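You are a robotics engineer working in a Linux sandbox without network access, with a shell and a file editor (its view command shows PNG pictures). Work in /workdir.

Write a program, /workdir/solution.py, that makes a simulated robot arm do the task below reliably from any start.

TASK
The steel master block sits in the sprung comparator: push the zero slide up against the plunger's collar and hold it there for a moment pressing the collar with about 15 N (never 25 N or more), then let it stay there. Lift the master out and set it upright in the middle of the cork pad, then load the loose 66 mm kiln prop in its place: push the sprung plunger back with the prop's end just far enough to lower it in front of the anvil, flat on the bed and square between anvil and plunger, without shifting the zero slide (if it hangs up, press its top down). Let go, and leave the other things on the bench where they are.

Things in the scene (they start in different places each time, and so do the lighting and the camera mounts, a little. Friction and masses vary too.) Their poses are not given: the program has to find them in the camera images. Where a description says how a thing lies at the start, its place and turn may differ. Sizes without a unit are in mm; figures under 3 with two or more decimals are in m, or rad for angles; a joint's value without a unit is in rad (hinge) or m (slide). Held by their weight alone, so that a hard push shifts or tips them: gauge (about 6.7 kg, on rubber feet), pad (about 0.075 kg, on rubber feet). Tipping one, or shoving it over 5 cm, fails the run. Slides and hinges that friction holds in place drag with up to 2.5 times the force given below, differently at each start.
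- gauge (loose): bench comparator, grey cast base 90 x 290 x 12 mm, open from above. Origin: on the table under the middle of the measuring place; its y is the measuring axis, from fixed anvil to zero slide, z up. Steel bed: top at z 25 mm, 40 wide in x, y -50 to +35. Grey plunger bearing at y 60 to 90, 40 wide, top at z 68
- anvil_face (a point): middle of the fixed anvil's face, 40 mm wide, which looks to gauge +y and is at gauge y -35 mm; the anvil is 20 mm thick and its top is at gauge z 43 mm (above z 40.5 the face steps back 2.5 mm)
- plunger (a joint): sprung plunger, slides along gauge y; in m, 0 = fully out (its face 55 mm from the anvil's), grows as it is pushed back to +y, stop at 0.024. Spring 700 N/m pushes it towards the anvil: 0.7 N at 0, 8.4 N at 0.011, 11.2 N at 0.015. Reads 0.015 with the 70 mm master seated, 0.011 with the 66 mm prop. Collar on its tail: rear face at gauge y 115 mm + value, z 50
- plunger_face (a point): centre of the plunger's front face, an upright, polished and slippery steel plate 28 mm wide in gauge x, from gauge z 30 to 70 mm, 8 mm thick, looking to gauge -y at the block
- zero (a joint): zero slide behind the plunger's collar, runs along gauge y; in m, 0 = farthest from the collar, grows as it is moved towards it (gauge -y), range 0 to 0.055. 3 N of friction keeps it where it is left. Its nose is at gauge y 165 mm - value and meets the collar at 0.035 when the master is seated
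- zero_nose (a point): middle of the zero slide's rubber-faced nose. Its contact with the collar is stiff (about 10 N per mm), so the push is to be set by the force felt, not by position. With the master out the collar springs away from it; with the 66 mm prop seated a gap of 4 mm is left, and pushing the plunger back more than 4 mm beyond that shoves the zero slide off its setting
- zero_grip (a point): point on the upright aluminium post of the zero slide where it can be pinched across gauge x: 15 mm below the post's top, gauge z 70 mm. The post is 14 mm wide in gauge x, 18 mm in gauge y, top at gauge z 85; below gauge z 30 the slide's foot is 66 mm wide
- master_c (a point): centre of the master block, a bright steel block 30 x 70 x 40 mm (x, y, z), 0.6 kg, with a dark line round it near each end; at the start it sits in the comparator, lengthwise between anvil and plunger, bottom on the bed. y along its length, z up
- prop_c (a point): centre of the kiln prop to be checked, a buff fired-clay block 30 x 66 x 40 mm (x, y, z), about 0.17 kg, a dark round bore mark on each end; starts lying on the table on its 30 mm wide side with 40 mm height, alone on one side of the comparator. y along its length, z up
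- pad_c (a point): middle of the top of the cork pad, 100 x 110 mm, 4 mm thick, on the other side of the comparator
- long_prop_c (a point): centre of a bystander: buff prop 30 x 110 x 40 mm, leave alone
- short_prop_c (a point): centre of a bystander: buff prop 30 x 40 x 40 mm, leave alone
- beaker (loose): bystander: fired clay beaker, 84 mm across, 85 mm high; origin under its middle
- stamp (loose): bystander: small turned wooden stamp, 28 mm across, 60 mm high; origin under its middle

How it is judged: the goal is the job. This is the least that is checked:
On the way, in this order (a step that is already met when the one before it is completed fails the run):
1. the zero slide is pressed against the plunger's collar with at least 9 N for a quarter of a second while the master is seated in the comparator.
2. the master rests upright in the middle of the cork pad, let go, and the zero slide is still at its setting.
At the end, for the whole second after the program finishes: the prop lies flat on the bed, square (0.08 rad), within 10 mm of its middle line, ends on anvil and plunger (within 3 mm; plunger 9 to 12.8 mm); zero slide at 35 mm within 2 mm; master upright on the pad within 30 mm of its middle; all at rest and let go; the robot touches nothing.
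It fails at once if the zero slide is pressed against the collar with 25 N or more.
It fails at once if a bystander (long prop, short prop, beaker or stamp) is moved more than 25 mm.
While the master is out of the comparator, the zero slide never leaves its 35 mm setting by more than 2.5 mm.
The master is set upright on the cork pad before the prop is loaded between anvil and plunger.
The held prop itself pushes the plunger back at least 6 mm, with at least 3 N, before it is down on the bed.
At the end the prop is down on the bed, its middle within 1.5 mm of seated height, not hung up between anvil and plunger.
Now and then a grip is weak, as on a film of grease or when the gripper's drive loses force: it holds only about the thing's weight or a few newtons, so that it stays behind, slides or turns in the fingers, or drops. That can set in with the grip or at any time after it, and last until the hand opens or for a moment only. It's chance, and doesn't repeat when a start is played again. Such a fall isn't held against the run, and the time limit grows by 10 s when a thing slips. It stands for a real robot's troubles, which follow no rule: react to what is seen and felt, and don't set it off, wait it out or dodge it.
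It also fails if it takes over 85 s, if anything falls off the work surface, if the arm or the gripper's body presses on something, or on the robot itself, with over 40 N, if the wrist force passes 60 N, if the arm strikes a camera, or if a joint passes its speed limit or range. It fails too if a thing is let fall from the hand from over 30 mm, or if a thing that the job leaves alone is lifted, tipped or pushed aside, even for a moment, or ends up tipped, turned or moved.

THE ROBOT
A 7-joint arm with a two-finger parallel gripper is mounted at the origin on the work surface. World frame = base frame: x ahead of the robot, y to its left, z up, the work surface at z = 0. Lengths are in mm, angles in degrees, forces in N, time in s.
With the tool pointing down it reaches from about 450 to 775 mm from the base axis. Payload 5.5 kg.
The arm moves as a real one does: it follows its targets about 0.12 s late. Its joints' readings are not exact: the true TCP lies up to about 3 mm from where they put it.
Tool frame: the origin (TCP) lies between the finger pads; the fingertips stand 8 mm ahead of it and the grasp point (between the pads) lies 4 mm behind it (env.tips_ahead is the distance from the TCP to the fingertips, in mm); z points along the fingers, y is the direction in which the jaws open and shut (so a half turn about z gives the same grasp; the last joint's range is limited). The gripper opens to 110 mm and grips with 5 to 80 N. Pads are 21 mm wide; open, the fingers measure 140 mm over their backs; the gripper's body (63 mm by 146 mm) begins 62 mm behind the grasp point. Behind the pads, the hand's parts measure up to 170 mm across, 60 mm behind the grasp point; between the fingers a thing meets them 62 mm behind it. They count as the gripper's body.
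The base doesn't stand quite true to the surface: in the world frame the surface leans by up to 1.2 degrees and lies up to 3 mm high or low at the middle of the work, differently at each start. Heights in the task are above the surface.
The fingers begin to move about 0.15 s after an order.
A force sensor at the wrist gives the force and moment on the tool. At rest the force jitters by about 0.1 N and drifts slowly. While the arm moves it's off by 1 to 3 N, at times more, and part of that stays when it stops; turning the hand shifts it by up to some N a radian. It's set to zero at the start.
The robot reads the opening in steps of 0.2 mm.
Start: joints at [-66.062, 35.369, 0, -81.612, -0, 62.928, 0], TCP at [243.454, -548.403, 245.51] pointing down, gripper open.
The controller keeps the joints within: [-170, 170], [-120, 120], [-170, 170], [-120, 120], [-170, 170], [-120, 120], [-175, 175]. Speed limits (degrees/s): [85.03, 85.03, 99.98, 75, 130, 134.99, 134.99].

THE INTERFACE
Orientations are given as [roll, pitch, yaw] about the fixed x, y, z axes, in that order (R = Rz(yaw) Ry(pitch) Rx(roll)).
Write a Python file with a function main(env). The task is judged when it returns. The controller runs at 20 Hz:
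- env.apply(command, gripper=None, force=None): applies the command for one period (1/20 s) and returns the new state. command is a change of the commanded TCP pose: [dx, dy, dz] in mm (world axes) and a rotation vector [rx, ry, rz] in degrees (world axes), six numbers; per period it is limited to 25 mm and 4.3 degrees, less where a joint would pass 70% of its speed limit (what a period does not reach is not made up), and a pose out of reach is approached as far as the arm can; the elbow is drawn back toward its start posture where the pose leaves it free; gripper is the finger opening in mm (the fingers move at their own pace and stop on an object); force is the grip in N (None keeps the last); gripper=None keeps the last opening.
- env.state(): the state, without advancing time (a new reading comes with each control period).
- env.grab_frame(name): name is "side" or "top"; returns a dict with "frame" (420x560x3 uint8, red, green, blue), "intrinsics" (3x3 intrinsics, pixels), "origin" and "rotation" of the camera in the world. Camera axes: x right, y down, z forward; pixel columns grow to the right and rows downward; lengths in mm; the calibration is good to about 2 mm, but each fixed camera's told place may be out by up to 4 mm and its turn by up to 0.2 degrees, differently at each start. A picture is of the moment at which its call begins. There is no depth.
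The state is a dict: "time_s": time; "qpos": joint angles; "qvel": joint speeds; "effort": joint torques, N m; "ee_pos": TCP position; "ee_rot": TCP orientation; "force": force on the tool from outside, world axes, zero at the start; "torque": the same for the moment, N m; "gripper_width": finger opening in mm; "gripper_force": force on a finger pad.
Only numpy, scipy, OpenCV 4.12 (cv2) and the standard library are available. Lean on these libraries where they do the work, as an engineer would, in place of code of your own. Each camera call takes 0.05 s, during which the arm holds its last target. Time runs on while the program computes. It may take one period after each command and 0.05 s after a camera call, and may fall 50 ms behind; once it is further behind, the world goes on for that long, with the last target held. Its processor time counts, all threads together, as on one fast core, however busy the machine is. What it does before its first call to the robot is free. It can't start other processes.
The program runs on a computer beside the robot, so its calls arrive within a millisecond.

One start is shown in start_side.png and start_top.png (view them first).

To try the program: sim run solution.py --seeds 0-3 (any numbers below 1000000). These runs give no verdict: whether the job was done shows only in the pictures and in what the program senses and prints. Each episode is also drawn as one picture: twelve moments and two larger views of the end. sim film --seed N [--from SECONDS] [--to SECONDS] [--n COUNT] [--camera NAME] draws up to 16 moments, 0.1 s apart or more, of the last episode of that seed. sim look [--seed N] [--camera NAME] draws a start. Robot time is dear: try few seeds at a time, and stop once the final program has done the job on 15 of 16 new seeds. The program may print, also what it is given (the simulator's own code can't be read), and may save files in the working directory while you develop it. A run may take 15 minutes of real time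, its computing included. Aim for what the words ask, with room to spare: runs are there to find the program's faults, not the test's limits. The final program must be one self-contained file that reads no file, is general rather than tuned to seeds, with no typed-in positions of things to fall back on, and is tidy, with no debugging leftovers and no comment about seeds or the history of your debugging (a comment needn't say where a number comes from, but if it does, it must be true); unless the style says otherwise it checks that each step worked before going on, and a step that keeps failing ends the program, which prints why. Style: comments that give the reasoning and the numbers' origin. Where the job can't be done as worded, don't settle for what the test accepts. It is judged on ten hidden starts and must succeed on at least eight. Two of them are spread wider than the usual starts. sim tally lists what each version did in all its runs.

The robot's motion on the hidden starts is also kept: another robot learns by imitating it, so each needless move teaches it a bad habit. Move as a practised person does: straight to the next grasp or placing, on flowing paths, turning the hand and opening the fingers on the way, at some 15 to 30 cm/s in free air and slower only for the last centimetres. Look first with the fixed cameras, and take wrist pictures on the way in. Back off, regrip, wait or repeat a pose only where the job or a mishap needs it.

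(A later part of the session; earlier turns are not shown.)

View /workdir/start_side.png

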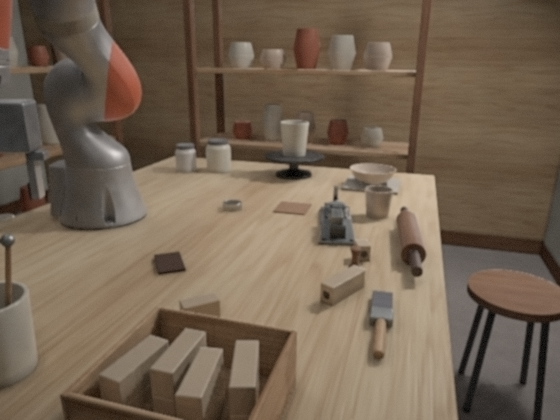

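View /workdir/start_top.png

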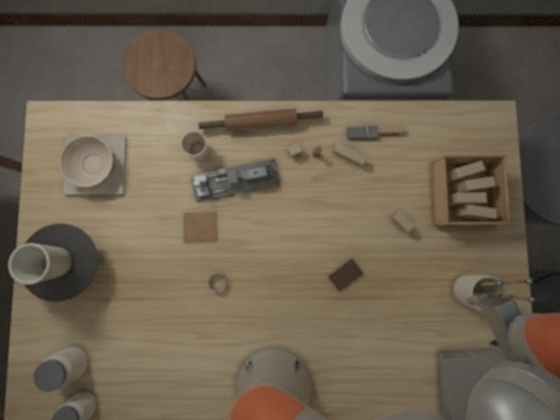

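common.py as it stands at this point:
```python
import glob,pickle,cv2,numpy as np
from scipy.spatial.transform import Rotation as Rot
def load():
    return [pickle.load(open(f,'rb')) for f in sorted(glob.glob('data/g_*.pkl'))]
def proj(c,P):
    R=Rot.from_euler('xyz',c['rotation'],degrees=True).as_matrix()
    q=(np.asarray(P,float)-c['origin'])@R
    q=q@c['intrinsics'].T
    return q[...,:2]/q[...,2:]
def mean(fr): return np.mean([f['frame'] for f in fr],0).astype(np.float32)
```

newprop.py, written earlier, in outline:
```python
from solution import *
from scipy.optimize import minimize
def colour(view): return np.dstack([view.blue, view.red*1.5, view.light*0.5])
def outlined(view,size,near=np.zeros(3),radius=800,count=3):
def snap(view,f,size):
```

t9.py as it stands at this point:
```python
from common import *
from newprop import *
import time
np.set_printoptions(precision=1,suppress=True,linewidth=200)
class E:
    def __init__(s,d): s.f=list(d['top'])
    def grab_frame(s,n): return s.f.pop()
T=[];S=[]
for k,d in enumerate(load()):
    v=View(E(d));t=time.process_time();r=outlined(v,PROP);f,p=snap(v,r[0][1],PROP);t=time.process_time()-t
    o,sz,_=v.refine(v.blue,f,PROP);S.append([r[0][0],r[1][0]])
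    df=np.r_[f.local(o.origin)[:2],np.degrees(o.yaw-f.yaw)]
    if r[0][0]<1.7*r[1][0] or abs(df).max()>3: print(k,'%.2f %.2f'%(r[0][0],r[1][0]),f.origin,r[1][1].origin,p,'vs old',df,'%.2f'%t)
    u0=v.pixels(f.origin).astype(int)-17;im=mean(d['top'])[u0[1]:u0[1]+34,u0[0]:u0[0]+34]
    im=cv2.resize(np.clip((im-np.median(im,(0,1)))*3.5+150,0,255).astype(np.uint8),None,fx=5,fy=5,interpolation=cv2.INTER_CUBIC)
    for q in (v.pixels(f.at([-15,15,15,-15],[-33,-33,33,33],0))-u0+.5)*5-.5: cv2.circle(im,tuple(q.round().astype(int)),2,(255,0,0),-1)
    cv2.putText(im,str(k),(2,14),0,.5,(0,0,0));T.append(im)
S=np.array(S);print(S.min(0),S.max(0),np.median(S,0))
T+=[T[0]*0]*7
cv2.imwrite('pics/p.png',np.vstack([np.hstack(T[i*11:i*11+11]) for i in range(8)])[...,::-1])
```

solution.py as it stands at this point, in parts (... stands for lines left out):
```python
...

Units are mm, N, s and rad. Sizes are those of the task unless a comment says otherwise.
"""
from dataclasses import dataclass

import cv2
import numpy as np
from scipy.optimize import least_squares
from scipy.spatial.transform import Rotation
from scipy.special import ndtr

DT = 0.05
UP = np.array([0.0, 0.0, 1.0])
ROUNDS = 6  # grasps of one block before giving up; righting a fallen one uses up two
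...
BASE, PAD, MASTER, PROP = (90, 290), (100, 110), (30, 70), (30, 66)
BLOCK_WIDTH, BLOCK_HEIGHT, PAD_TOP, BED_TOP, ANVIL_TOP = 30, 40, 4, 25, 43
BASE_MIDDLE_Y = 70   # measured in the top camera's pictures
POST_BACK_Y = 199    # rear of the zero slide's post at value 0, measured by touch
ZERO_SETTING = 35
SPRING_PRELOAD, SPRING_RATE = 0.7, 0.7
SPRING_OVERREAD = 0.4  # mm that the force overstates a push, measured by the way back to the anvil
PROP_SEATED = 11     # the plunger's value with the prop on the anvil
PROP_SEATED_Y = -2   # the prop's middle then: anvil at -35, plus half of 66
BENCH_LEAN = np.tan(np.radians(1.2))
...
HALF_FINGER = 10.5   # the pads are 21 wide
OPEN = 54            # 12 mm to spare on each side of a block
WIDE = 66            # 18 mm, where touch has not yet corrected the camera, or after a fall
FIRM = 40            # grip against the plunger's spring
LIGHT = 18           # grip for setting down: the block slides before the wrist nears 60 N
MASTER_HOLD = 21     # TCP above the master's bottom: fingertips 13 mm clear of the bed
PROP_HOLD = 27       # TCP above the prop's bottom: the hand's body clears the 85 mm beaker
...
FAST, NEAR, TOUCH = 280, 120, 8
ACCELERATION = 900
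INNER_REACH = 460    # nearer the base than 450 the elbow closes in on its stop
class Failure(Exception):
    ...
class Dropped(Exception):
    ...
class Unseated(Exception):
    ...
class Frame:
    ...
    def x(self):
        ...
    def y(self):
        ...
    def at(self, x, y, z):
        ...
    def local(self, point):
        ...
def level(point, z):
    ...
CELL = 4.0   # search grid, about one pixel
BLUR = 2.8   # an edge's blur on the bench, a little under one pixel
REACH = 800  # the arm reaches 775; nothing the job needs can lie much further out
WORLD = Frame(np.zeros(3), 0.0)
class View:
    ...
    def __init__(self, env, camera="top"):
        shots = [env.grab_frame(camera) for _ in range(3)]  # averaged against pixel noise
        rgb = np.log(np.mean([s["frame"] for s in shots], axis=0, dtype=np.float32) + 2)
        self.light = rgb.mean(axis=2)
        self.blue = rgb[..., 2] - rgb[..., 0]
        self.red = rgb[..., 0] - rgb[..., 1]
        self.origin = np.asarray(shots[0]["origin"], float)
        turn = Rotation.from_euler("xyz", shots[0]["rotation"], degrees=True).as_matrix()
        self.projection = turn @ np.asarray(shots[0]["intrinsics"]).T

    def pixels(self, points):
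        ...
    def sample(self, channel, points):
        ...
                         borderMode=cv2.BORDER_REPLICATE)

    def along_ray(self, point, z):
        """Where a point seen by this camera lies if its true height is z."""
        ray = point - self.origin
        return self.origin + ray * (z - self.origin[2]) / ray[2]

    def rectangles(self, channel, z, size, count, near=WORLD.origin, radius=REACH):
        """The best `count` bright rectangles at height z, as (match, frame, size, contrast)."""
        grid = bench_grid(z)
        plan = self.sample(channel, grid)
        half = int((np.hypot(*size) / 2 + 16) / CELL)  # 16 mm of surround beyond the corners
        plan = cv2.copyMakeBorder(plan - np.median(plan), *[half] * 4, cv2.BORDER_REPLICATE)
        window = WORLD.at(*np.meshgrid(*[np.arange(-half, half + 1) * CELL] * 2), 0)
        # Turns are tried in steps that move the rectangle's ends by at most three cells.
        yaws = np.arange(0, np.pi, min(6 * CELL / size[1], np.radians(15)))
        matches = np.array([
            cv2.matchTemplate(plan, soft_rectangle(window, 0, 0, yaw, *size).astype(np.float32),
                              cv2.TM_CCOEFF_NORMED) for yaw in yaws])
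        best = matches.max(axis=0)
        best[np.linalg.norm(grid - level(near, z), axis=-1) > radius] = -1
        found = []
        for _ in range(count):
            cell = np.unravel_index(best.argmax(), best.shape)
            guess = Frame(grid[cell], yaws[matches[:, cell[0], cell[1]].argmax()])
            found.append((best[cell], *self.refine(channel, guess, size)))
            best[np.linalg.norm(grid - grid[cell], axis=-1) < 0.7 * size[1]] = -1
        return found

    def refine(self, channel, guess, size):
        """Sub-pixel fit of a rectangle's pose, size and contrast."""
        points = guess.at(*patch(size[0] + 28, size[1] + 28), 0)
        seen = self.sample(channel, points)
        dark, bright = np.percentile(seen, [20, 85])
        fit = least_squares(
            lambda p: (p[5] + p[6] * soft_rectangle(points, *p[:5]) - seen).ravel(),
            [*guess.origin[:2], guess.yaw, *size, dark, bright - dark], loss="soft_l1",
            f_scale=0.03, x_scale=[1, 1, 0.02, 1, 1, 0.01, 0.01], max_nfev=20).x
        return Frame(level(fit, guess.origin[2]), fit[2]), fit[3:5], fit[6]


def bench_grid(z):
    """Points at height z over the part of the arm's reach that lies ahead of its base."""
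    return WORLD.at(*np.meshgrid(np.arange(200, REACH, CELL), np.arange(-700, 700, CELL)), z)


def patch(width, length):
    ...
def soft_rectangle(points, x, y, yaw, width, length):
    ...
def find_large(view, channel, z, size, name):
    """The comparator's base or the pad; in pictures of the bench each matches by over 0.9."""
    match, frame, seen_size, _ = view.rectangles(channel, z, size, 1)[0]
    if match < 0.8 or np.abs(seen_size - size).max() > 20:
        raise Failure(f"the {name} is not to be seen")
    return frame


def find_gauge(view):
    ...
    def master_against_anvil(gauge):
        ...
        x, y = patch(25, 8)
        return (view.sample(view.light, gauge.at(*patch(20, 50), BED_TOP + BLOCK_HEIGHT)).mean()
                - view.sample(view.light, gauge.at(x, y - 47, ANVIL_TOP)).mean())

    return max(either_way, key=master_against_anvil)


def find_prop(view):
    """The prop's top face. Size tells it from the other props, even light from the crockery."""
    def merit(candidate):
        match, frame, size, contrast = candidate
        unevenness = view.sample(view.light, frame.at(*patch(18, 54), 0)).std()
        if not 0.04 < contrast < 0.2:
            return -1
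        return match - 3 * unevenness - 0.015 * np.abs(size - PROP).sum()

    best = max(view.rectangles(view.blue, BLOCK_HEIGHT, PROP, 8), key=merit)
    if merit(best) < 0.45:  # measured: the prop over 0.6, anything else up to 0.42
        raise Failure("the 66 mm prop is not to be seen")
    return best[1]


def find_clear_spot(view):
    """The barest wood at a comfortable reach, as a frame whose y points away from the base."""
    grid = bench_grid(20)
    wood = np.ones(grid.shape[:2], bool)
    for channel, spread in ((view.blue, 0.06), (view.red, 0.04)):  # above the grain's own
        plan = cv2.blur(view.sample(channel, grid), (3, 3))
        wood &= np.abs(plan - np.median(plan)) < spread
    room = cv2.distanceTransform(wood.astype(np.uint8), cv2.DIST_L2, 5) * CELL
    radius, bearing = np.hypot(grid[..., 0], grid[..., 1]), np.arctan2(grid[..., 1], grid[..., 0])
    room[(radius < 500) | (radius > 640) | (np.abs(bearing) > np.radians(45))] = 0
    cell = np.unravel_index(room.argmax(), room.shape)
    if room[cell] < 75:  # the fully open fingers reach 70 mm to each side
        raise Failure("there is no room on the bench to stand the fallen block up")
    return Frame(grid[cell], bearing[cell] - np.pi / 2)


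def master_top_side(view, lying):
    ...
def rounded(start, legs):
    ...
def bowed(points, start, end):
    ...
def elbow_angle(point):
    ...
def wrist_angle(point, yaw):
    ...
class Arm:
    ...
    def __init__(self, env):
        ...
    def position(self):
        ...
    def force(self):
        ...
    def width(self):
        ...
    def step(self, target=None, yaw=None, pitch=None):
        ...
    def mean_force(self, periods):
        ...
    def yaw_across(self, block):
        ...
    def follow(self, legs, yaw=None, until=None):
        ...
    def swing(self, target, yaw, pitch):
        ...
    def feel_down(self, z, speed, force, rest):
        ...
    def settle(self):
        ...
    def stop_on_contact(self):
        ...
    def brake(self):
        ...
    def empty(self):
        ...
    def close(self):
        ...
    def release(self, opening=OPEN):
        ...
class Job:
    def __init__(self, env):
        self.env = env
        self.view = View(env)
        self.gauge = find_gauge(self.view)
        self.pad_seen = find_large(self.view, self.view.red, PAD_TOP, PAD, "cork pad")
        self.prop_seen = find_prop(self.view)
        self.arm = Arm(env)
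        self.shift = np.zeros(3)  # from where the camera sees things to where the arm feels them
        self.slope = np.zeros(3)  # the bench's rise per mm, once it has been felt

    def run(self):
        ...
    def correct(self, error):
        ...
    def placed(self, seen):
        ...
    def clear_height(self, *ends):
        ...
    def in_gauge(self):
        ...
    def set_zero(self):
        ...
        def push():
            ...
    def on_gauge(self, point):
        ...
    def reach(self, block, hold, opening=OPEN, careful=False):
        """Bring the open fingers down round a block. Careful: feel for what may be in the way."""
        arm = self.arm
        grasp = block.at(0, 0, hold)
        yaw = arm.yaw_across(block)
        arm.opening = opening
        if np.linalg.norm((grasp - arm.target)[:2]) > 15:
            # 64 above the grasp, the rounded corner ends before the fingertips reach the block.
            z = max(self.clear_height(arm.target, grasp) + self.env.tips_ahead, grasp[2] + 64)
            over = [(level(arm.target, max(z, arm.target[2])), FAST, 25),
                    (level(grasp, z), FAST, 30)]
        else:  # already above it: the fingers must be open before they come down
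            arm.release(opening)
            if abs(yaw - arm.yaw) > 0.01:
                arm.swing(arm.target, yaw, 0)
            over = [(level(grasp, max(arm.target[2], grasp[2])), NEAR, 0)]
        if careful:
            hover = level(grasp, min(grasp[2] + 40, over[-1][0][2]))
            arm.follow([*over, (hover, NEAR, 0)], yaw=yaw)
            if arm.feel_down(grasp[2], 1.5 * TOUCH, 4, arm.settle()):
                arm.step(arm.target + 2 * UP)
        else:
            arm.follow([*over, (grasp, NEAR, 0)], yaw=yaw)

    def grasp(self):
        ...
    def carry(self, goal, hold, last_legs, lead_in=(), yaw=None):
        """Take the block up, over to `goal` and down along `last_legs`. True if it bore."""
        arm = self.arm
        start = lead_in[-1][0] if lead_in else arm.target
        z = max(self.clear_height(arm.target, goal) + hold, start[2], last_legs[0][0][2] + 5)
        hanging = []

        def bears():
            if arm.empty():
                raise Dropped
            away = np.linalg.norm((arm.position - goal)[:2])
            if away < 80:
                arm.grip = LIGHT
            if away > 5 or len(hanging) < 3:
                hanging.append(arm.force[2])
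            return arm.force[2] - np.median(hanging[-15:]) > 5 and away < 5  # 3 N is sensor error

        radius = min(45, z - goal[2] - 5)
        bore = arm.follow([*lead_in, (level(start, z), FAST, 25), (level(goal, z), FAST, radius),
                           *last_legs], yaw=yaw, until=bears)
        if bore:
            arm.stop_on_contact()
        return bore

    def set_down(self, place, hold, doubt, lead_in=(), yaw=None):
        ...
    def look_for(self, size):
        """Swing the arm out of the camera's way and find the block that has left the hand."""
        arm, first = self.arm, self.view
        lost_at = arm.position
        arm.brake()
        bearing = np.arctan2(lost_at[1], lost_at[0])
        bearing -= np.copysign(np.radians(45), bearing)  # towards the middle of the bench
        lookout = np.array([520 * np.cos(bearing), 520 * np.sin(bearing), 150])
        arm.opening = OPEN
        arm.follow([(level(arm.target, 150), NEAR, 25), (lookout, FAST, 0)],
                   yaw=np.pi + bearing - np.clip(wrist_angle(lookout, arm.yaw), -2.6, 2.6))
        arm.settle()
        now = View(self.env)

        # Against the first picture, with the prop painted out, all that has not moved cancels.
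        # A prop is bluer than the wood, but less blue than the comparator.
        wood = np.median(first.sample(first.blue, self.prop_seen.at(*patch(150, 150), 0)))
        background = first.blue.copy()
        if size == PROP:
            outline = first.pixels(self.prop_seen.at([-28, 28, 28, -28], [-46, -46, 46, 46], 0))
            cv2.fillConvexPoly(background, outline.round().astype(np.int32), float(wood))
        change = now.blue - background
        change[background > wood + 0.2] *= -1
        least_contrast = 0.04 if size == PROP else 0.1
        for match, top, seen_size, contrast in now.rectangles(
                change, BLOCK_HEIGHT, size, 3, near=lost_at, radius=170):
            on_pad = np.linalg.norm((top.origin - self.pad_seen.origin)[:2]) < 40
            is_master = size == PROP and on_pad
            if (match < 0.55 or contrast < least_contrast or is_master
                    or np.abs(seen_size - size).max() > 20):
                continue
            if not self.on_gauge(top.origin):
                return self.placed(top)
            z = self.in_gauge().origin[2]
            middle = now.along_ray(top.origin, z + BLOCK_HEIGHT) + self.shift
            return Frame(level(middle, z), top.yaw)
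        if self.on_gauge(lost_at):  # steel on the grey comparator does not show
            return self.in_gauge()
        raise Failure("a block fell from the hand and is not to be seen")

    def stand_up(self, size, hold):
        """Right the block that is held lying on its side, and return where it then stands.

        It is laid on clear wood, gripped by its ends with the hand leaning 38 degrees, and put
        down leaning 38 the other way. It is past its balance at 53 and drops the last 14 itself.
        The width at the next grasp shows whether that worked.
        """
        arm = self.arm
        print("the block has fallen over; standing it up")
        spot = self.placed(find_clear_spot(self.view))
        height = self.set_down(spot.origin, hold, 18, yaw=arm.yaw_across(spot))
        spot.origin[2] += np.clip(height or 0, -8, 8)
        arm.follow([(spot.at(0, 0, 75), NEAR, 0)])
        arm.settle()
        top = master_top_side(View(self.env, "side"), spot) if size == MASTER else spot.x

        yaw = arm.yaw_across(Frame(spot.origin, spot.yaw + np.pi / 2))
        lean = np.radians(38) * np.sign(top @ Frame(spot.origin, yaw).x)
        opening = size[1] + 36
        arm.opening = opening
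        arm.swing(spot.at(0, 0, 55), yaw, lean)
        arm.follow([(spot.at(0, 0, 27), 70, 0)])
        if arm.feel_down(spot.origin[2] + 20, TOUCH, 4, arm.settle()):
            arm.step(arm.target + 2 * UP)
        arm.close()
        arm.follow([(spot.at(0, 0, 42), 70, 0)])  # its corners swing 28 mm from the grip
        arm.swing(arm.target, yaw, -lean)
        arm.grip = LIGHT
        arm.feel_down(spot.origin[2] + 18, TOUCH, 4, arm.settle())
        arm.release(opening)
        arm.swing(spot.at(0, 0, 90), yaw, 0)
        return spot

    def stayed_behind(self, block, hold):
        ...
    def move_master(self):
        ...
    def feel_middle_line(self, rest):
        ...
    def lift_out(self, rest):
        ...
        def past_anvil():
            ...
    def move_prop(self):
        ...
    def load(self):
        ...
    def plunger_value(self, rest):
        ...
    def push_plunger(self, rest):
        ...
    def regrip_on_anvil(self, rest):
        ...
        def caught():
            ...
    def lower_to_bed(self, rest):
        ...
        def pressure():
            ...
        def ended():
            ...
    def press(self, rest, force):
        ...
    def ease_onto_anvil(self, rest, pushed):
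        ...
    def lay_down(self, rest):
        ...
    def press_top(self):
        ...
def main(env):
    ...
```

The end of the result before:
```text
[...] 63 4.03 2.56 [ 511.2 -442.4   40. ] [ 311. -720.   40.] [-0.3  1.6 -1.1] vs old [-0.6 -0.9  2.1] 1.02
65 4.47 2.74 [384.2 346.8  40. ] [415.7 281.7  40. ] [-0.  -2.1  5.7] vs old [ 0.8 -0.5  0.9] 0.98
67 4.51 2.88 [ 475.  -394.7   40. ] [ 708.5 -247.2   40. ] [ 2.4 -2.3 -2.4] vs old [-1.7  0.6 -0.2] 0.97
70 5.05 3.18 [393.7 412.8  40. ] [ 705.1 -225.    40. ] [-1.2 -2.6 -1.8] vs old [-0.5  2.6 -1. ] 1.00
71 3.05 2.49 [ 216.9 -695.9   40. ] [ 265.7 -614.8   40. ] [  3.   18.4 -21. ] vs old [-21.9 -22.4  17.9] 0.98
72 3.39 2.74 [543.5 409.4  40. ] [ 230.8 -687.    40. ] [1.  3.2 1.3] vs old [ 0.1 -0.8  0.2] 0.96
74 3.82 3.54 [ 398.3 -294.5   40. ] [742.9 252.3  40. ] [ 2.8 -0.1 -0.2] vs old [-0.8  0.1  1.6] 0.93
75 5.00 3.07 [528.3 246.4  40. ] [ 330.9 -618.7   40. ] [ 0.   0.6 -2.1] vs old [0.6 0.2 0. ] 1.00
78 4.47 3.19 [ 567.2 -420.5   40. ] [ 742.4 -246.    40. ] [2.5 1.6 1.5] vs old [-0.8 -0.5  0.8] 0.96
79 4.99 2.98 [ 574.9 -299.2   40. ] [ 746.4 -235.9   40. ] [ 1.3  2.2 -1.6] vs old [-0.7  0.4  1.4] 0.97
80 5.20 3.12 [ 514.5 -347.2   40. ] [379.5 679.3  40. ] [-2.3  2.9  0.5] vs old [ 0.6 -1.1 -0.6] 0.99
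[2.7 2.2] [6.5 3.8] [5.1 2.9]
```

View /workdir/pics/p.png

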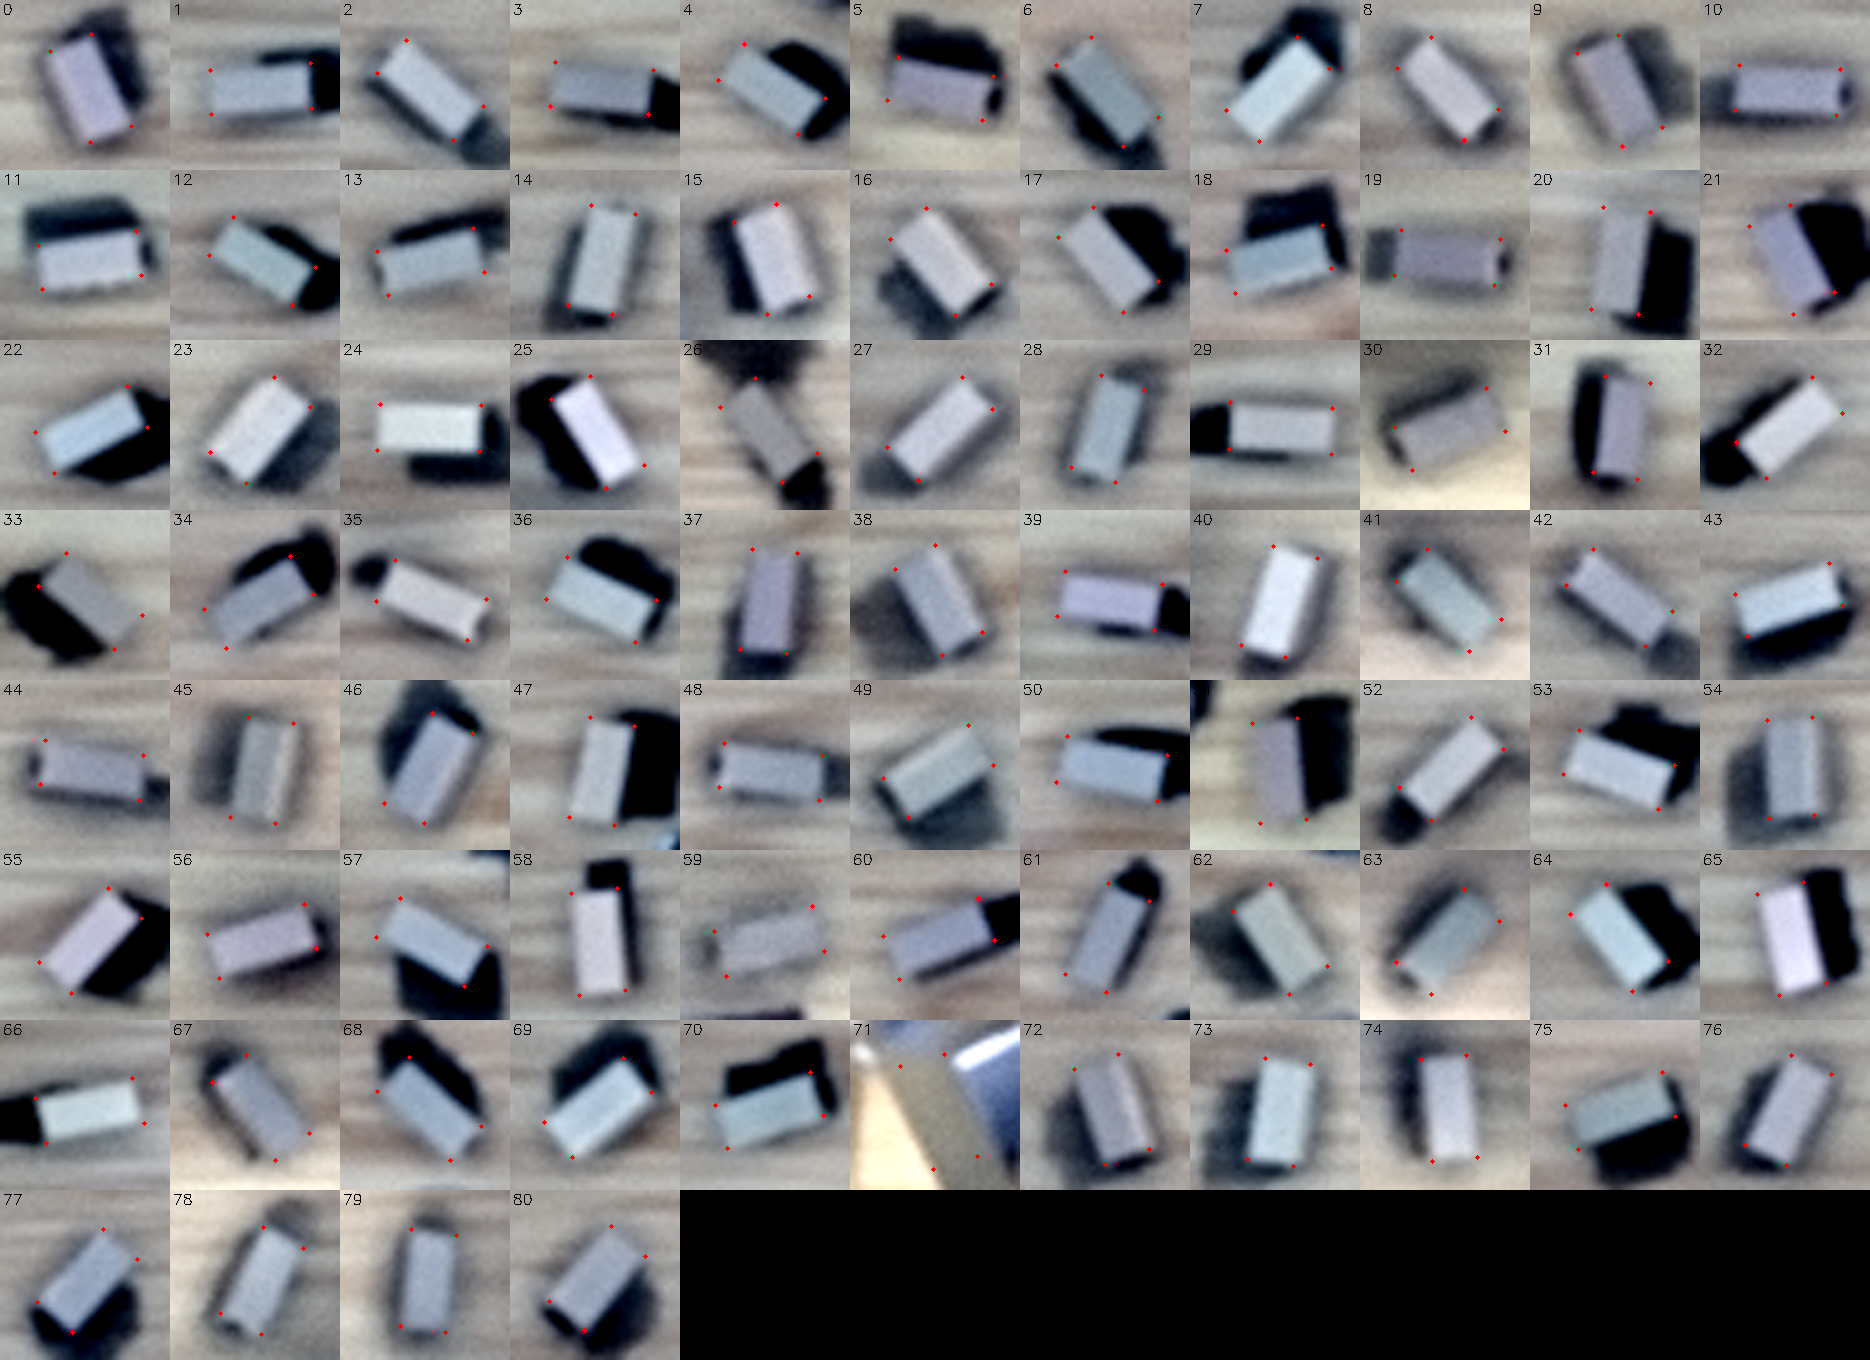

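```bash
cd /workdir; cat > t10.py <<'E'
from common import *
from newprop import *
np.set_printoptions(precision=3,suppress=True,linewidth=200)
class E:
    def __init__(s,d): s.f=list(d['top'])
    def grab_frame(s,n): return s.f.pop()
A=[]
for k,d in enumerate(load()):
    v=View(E(d));col=colour(v);r=outlined(v,PROP,count=8)
    truth=r[0][1].origin if k!=71 else np.array([432,-375,40.])
    for s,f in r:
        f,_=snap(v,f,PROP);ins=v.sample(col,f.at(*patch(22,58),0)).reshape(-1,3);m=ins.mean(0)
        t=np.linspace(-1,1,12)[None];one=np.ones_like(t);E_=[];O=[]
        for sg in(1,-1):
            for fn in(lambda d:(sg*(15+d)*one,28*t),lambda d:(10*t,sg*(33+d)*one)):
                a,b=[v.sample(col,f.at(*fn(d),0)).mean(1)[0] for d in(4,-4)];E_.append(np.linalg.norm(a-b))
        a=np.linspace(0,6.28,60)[None];ring=np.vstack([v.sample(col,f.at(R*np.cos(a),R*np.sin(a),0))[0] for R in(55,65,75)])
        w=np.median(ring,0);dev=np.linalg.norm(ring-w,axis=1)
        A.append([k,np.linalg.norm(f.origin-truth)<30,s,min(E_),np.sqrt(ins.var(0).sum()),*(m-w),np.median(dev),*f.origin[:2]])
A=np.array(A);np.save('A.npy',A);T=A[A[:,1]==1];F=A[A[:,1]==0]
print(len(T),'cols: s minedge un dblue dred dlight ringdev');print(np.percentile(T[:,2:9],[0,3,50,97,100],axis=0));print(T[T[:,0]==71])
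sc=lambda X:np.minimum(X[:,3],.08)/(X[:,4]+.01)
ok=lambda X:(X[:,5]>.025)&(X[:,5]<.2)&(abs(X[:,7])<.12)&(X[:,8]<.09)
print('true',np.sort(sc(T))[:8],ok(T).sum());G=F[ok(F)];G=G[np.argsort(-sc(G))][:14];print(np.c_[sc(G),G])
E
OMP_NUM_THREADS=1 python3 t10.py
```

```text
81 cols: s minedge un dblue dred dlight ringdev
[[ 2.106  0.017  0.01   0.04  -0.082 -0.03   0.013]
 [ 2.805  0.024  0.01   0.046 -0.077 -0.021  0.015]
 [ 5.06   0.074  0.015  0.086 -0.04   0.017  0.022]
 [ 6.087  0.118  0.022  0.118 -0.002  0.07   0.05 ]
 [ 6.542  0.133  0.023  0.144  0.003  0.091  0.071]]
[[  71.       1.       2.106    0.017    0.013    0.044    0.002   -0.022    0.031  430.589 -364.75 ]]
true [0.733 0.912 1.047 1.069 1.115 1.224 1.239 1.433] 81
[[   1.857   80.       0.       2.852    0.06     0.022    0.157   -0.087    0.104    0.045  326.356 -630.014]
 [   1.338   74.       0.       3.536    0.07     0.042    0.129   -0.036    0.064    0.051  740.047  253.081]
 [   1.231   58.       0.       2.752    0.058    0.037    0.09    -0.051    0.029    0.055  287.845 -599.127]
 [   1.231    3.       0.       1.884    0.049    0.03     0.155   -0.084    0.08     0.046  331.282 -611.945]
 [   1.226   56.       0.       2.471    0.047    0.028    0.12    -0.002    0.04     0.052  764.615  235.063]
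 [   1.209   65.       0.       2.07     0.026    0.012    0.028   -0.023    0.031    0.042  745.84  -145.813]
 [   1.186   39.       0.       2.327    0.046    0.028    0.148   -0.061    0.086    0.05   331.588 -616.291]
 [   1.159   77.       0.       3.187    0.037    0.022    0.18    -0.101    0.106    0.05   334.506 -621.489]
 [   1.131   20.       0.       2.446    0.043    0.028    0.135   -0.069    0.095    0.047  335.035 -615.425]
 [   1.125   34.       0.       2.569    0.054    0.038    0.097   -0.06     0.017    0.044  285.871 -600.494]
 [   1.121   44.       0.       1.86     0.041    0.027    0.139   -0.072    0.085    0.054  334.571 -615.987]
 [   1.071   46.       0.       2.574    0.041    0.028    0.103   -0.022    0.025    0.068  737.243  298.575]
 [   1.027   19.       0.       2.12     0.037    0.026    0.079    0.      -0.036    0.054  756.931  291.411]
 [   1.015   53.       0.       2.32     0.032    0.021    0.033   -0.021    0.013    0.061  322.063 -606.857]]
```

```bash
cd /workdir; python3 - <<'E'
import numpy as np
np.set_printoptions(precision=3,suppress=True,linewidth=200)
A=np.load('A.npy');s,me,un,db,dr,dl,rd=A[:,2:9].T
gate=(db>.03)&(db<.2)&(abs(dl)<.15)
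for name,m in dict(a=np.minimum(me,.08)/un,b=np.minimum(me,.08)/un**2/100,c=np.minimum(me,.08)/un/(rd+.02)/20,d=s*np.minimum(me,.06)**.5/un/(rd+.02)/500,e=s/un/(rd+.02)/2000,f=s*me**.5/un/(rd+.05)/500).items():
    m=m*gate;r=[m[(A[:,0]==k)&(A[:,1]==1)].max()/(m[(A[:,0]==k)&(A[:,1]==0)].max()+1e-9) for k in range(81)]
    print(name,np.sort(r)[:5],'true',np.sort(m[A[:,1]==1])[:4],'false',np.sort(m[A[:,1]==0])[-4:])
print([int(np.argmax(A[A[:,0]==k,1])) for k in range(81) if np.argmax(A[A[:,0]==k,1])])
E
```

```text
a [1.265 1.37  1.569 1.652 1.697] true [1.293 1.496 1.725 1.866] false [1.681 1.802 1.812 2.696]
b [2.216 2.55  2.726 3.124 3.747] true [0.959 0.989 1.06  1.257] false [0.756 0.997 1.092 1.218]
c [1.457 2.021 2.559 2.618 2.868] true [0.951 1.274 1.738 1.97 ] false [1.287 1.3   1.364 2.063]
d [1.227 2.375 2.42  2.492 2.848] true [0.622 0.825 1.045 1.219] false [0.825 0.964 0.996 1.11 ]
e [0.389 0.556 0.631 0.638 0.663] true [0.929 1.066 1.244 1.431] false [3.008 3.046 3.634 4.864]
f [1.516 2.832 2.903 3.041 3.541] true [0.468 0.519 0.771 0.81 ] false [0.555 0.636 0.641 0.66 ]
[2]
```

```bash
cd /workdir; python3 - <<'E'
s=open('solution.py').read()
def rep(a,b,n=1):
    global s
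    assert s.count(a)==n,(a,s.count(a))
    s=s.replace(a,b)
rep("import least_squares","import least_squares, minimize")
rep('''        self.red = rgb[..., 0] - rgb[..., 1]
''','''        self.red = rgb[..., 0] - rgb[..., 1]
        # Weighted so that the wood's grain shows about equally in all three.
        self.colour = np.dstack([self.blue, 1.5 * self.red, 0.5 * self.light])
''')
a=s.index("    def rectangles(");b=s.index("def bench_grid")
body=s[a:b]
body=body.replace("def rectangles(self, channel, z, size, count, near=WORLD.origin, radius=REACH):","def rectangle(self, channel, z, size, near=WORLD.origin, radius=REACH):")
body=body.replace("The best `count` bright rectangles at height z, as (match, frame, size, contrast).","The best bright rectangle at height z, as (match, frame, fitted size).")
i=body.index("        found = []");j=body.index("    def refine")
body=body[:i]+'''        cell = np.unravel_index(best.argmax(), best.shape)
        guess = Frame(grid[cell], yaws[matches[:, cell[0], cell[1]].argmax()])
        return best[cell], *self.refine(channel, guess, size)

'''+body[j:]
body=body.replace("pose, size and contrast","pose and size").replace("fit[3:5], fit[6]","fit[3:5]")
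s=s[:a]+body+s[b:]
rep("match, frame, seen_size, _ = view.rectangles(channel, z, size, 1)[0]","match, frame, seen_size = view.rectangle(channel, z, size)")
a=s.index("def find_prop");b=s.index("def find_clear_spot")
s=s[:a]+'''def even_patches(view, size, near, radius):
    """Up to eight evenly coloured, roughly buff patches that stand out on all four sides.

    A prop's own shadow and side faces can be of almost any tint, so no one channel outlines
    it; but whatever borders its top differs from the top somehow.
    """
    cell = 3.0
    wood = np.median(view.sample(view.colour, bench_grid(0)[::3, ::3]), axis=(0, 1))
    half_w, half_l = (round(s / 2 / cell) for s in size)
    inner_w, inner_l = 2 * half_w - 5, 2 * half_l - 5  # clear of the edges' blur
    span = np.arange(-radius - 45, radius + 45, cell)
    peaks = []
    for yaw in np.radians(np.arange(0, 180, 12)):
        points = Frame(level(near, BLOCK_HEIGHT), yaw).at(*np.meshgrid(span, span), 0)
        plan = view.sample(view.colour, points) - wood
        inside = cv2.blur(plan, (inner_w, inner_l))
        variance = (cv2.blur(plan ** 2, (inner_w, inner_l)) - inside ** 2).sum(axis=2)
        contrast = 0.09  # capped at a prop's own, or the clutter's hard edges would win
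        for strip, step, axis in (((1, inner_l), half_w + 1, 1), ((inner_w, 1), half_l + 1, 0)):
            outside = cv2.blur(plan, strip)
            for shift in (step, -step):
                contrast = np.minimum(
                    contrast, np.linalg.norm(np.roll(outside, shift, axis) - inside, axis=2))
        score = contrast / (np.sqrt(np.abs(variance)) + 0.01)
        score *= ((inside[..., 0] > 0) & (inside[..., 0] < 0.25) & (inside[..., 2] > -0.22)
                  & (np.hypot(*np.meshgrid(span, span)) < radius) & (points[..., 0] > 200)
                  & (np.hypot(points[..., 0], points[..., 1]) < REACH))
        for _ in range(8):
            row, column = np.unravel_index(score.argmax(), score.shape)
            peaks.append((score[row, column], Frame(points[row, column], yaw)))
            score[max(row - 20, 0):row + 20, max(column - 20, 0):column + 20] = 0
    patches = []
    for _, frame in sorted(peaks, key=lambda peak: -peak[0]):
        if all(np.linalg.norm(frame.origin - other.origin) > 50 for other in patches):
            patches.append(frame)
    return patches[:8]


def edge_contrasts(view, frame, size, reach):
    """Change of colour across each of a rectangle's four sides, from -reach to +reach."""
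    w, l = size[0] / 2, size[1] / 2
    along, one = np.linspace(-1, 1, 12), np.ones(12)
    colours = []
    for d in (reach, -reach):
        x = np.array([(w + d) * one, -(w + d) * one, (w - 5) * along, (w - 5) * along])
        y = np.array([(l - 5) * along, (l - 5) * along, (l + d) * one, -(l + d) * one])
        colours.append(view.sample(view.colour, frame.at(x, y, 0)).mean(axis=1))
    return np.linalg.norm(colours[0] - colours[1], axis=1)


def fit_prop(view, guess, size):
    """Settle a rectangle on a patch's edges. Returns how like a prop's top it is, and its frame."""
    def moved(p):
        return Frame(guess.at(p[0], p[1], 0), guess.yaw + p[2] / 30)  # p[2]: mm at the ends

    def face(frame, margin):
        colours = view.sample(view.colour, frame.at(*patch(*np.subtract(size, 2 * margin)), 0))
        return colours.mean(axis=(0, 1)), np.sqrt(colours.var(axis=(0, 1)).sum())

    def cost(p):
        # Root and cap keep the strong edge of a shadow from outweighing the faint ones.
        edges = np.sqrt(np.minimum(edge_contrasts(view, moved(p), size, 2.5), 0.2))
        return 2 * face(moved(p), 2.5)[1] - np.average(edges, weights=[2, 2, 1, 1])

    options = {"initial_simplex": 2 * np.eye(4, 3, -1), "xatol": 0.1, "maxfev": 120}
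    frame = moved(minimize(cost, np.zeros(3), method="Nelder-Mead", options=options).x)
    colour, unevenness = face(frame, 4)
    wood = np.median(view.sample(view.colour, frame.at(*patch(240, 240), 0)), axis=(0, 1))
    bluer, _, lighter = colour - wood
    if not (0.03 < bluer < 0.2 and abs(lighter) < 0.15):  # measured: 0.04 to 0.14, within 0.09
        return 0, frame
    # The faintest side counts: a 66 mm rectangle on the long prop has an end without an edge.
    return min(edge_contrasts(view, frame, size, 4).min(), 0.08) / unevenness ** 2, frame


def find_prop(view, sizes=(PROP,), near=(400, 0), radius=660):
    """The prop's top face, or None. By default the search covers the arm's reach ahead."""
    likeness, frame = max((fit_prop(view, guess, size) for size in sizes
                           for guess in even_patches(view, size, near, radius)),
                          key=lambda fit: fit[0])
    return frame if likeness > 50 else None  # measured: about 90 at the least, mostly over 200


'''+s[b:]
rep('''        self.prop_seen = find_prop(self.view)
''','''        self.prop_seen = find_prop(self.view)
        if self.prop_seen is None:
            raise Failure("the 66 mm prop is not to be seen")
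''')
rep("arm, first = self.arm, self.view","arm = self.arm")
a=s.index("        # Against the first picture, with");b=s.index("    def stand_up")
s=s[:a]+'''        radius = 170  # how far a falling block may have travelled and tumbled
        if size == PROP:
            top = find_prop(now, (PROP, (BLOCK_HEIGHT, PROP[1])), lost_at, radius)  # or on its side
        else:  # against the first picture, all that has not moved cancels
            match, top, seen_size = now.rectangle(now.blue - self.view.blue, BLOCK_HEIGHT, size,
                                                  lost_at, radius)
            if match < 0.65 or np.abs(seen_size - size).max() > 20:
                top = None

        if top is None:
            if self.on_gauge(lost_at):  # steel on the grey comparator does not show
                return self.in_gauge()
            raise Failure("a block fell from the hand and is not to be seen")
        if not self.on_gauge(top.origin):
            return self.placed(top)
        z = self.in_gauge().origin[2]
        return Frame(level(now.along_ray(top.origin, z + BLOCK_HEIGHT) + self.shift, z), top.yaw)

'''+s[b:]
s=s.replace("        now = View(self.env)\n\n        radius","        now = View(self.env)\n        radius")
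open('solution.py','w').write(s)
E
cat > t11.py <<'E'
from common import *
from solution import *
import time
np.set_printoptions(precision=2,suppress=True,linewidth=200)
class E:
    def __init__(s,f): s.f=list(f)
    def grab_frame(s,n): return s.f.pop()
A=np.load('A.npy');R=[]
for k,d in enumerate(load()):
    v=View(E(d['top']));t=time.process_time();c=sorted([fit_prop(v,g,PROP) for g in even_patches(v,PROP,(400,0),660)],key=lambda x:-x[0]);t=time.process_time()-t
    tr=A[(A[:,0]==k)&(A[:,1]==1)][0,9:11];R.append([c[0][0],c[1][0],c[0][0]/(c[1][0]+1e-9),np.linalg.norm(c[0][1].origin[:2]-tr),t])
R=np.array(R);print('true',np.sort(R[:,0])[[0,1,2,20,40]],'false',np.sort(R[:,1])[-4:],'ratio',np.sort(R[:,2])[:4],'dist',np.sort(R[:,3])[-4:],R[:,4].mean())
T=[]
for f in sorted(glob.glob('data/r_*.pkl')):
    d=pickle.load(open(f,'rb'));fr=[x for x in d['frames'] if x['origin'][2]>800];L=d['log']
    ev=[s for a,s in zip(L,L[1:]) if 'look_for' in s['tag'] and 'look_for' not in a['tag']]
    for i,s in enumerate(ev):
        v=View(E(fr[3*i+3:3*i+6]));p=s['ee_pos']
        if 'prop' in s['tag']:
            c=sorted([(*fit_prop(v,g,z),z) for z in(PROP,(40,66)) for g in even_patches(v,z,p,170)],key=lambda x:-x[0]);top=c[0][1];z=c[0][2];lab='P %d %d'%(c[0][0],max([x[0] for x in c if np.linalg.norm(x[1].origin-top.origin)>30]))
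        else:
            m,top,z=v.rectangle(v.blue-View(E(fr[:3])).blue,40,MASTER,p,170);lab='M %.2f %s'%(m,z.round())
        im=fr[3*i+3]['frame'];u0=v.pixels(level(p,40)).astype(int)-40
        im=cv2.resize(im[u0[1]:u0[1]+80,u0[0]:u0[0]+80],None,fx=4,fy=4,interpolation=cv2.INTER_CUBIC)
        for q in (v.pixels(top.at(np.array([-1,1,1,-1])*z[0]/2,np.array([-1,-1,1,1])*z[1]/2,0))-u0+.5)*4-.5: cv2.circle(im,tuple(q.round().astype(int)),2,(255,0,0),-1)
        cv2.putText(im,lab,(2,16),0,.6,(255,255,0));T.append(im)
T+=[T[0]*0]*(-len(T)%6)
cv2.imwrite('pics/p.png',np.vstack([np.hstack(T[i:i+6]) for i in range(0,len(T),6)])[...,::-1])
E
OMP_NUM_THREADS=1 python3 t11.py; awk 'length>100' solution.py
```

View /workdir/pics/p.png

```text
true [ 97.17  98.84 107.05 223.77 284.98] false [101.25 105.51 116.08 125.1 ] ratio [1.99 2.06 2.59 2.74] dist [0.53 0.54 0.61 0.69] 1.2210182555432103
```

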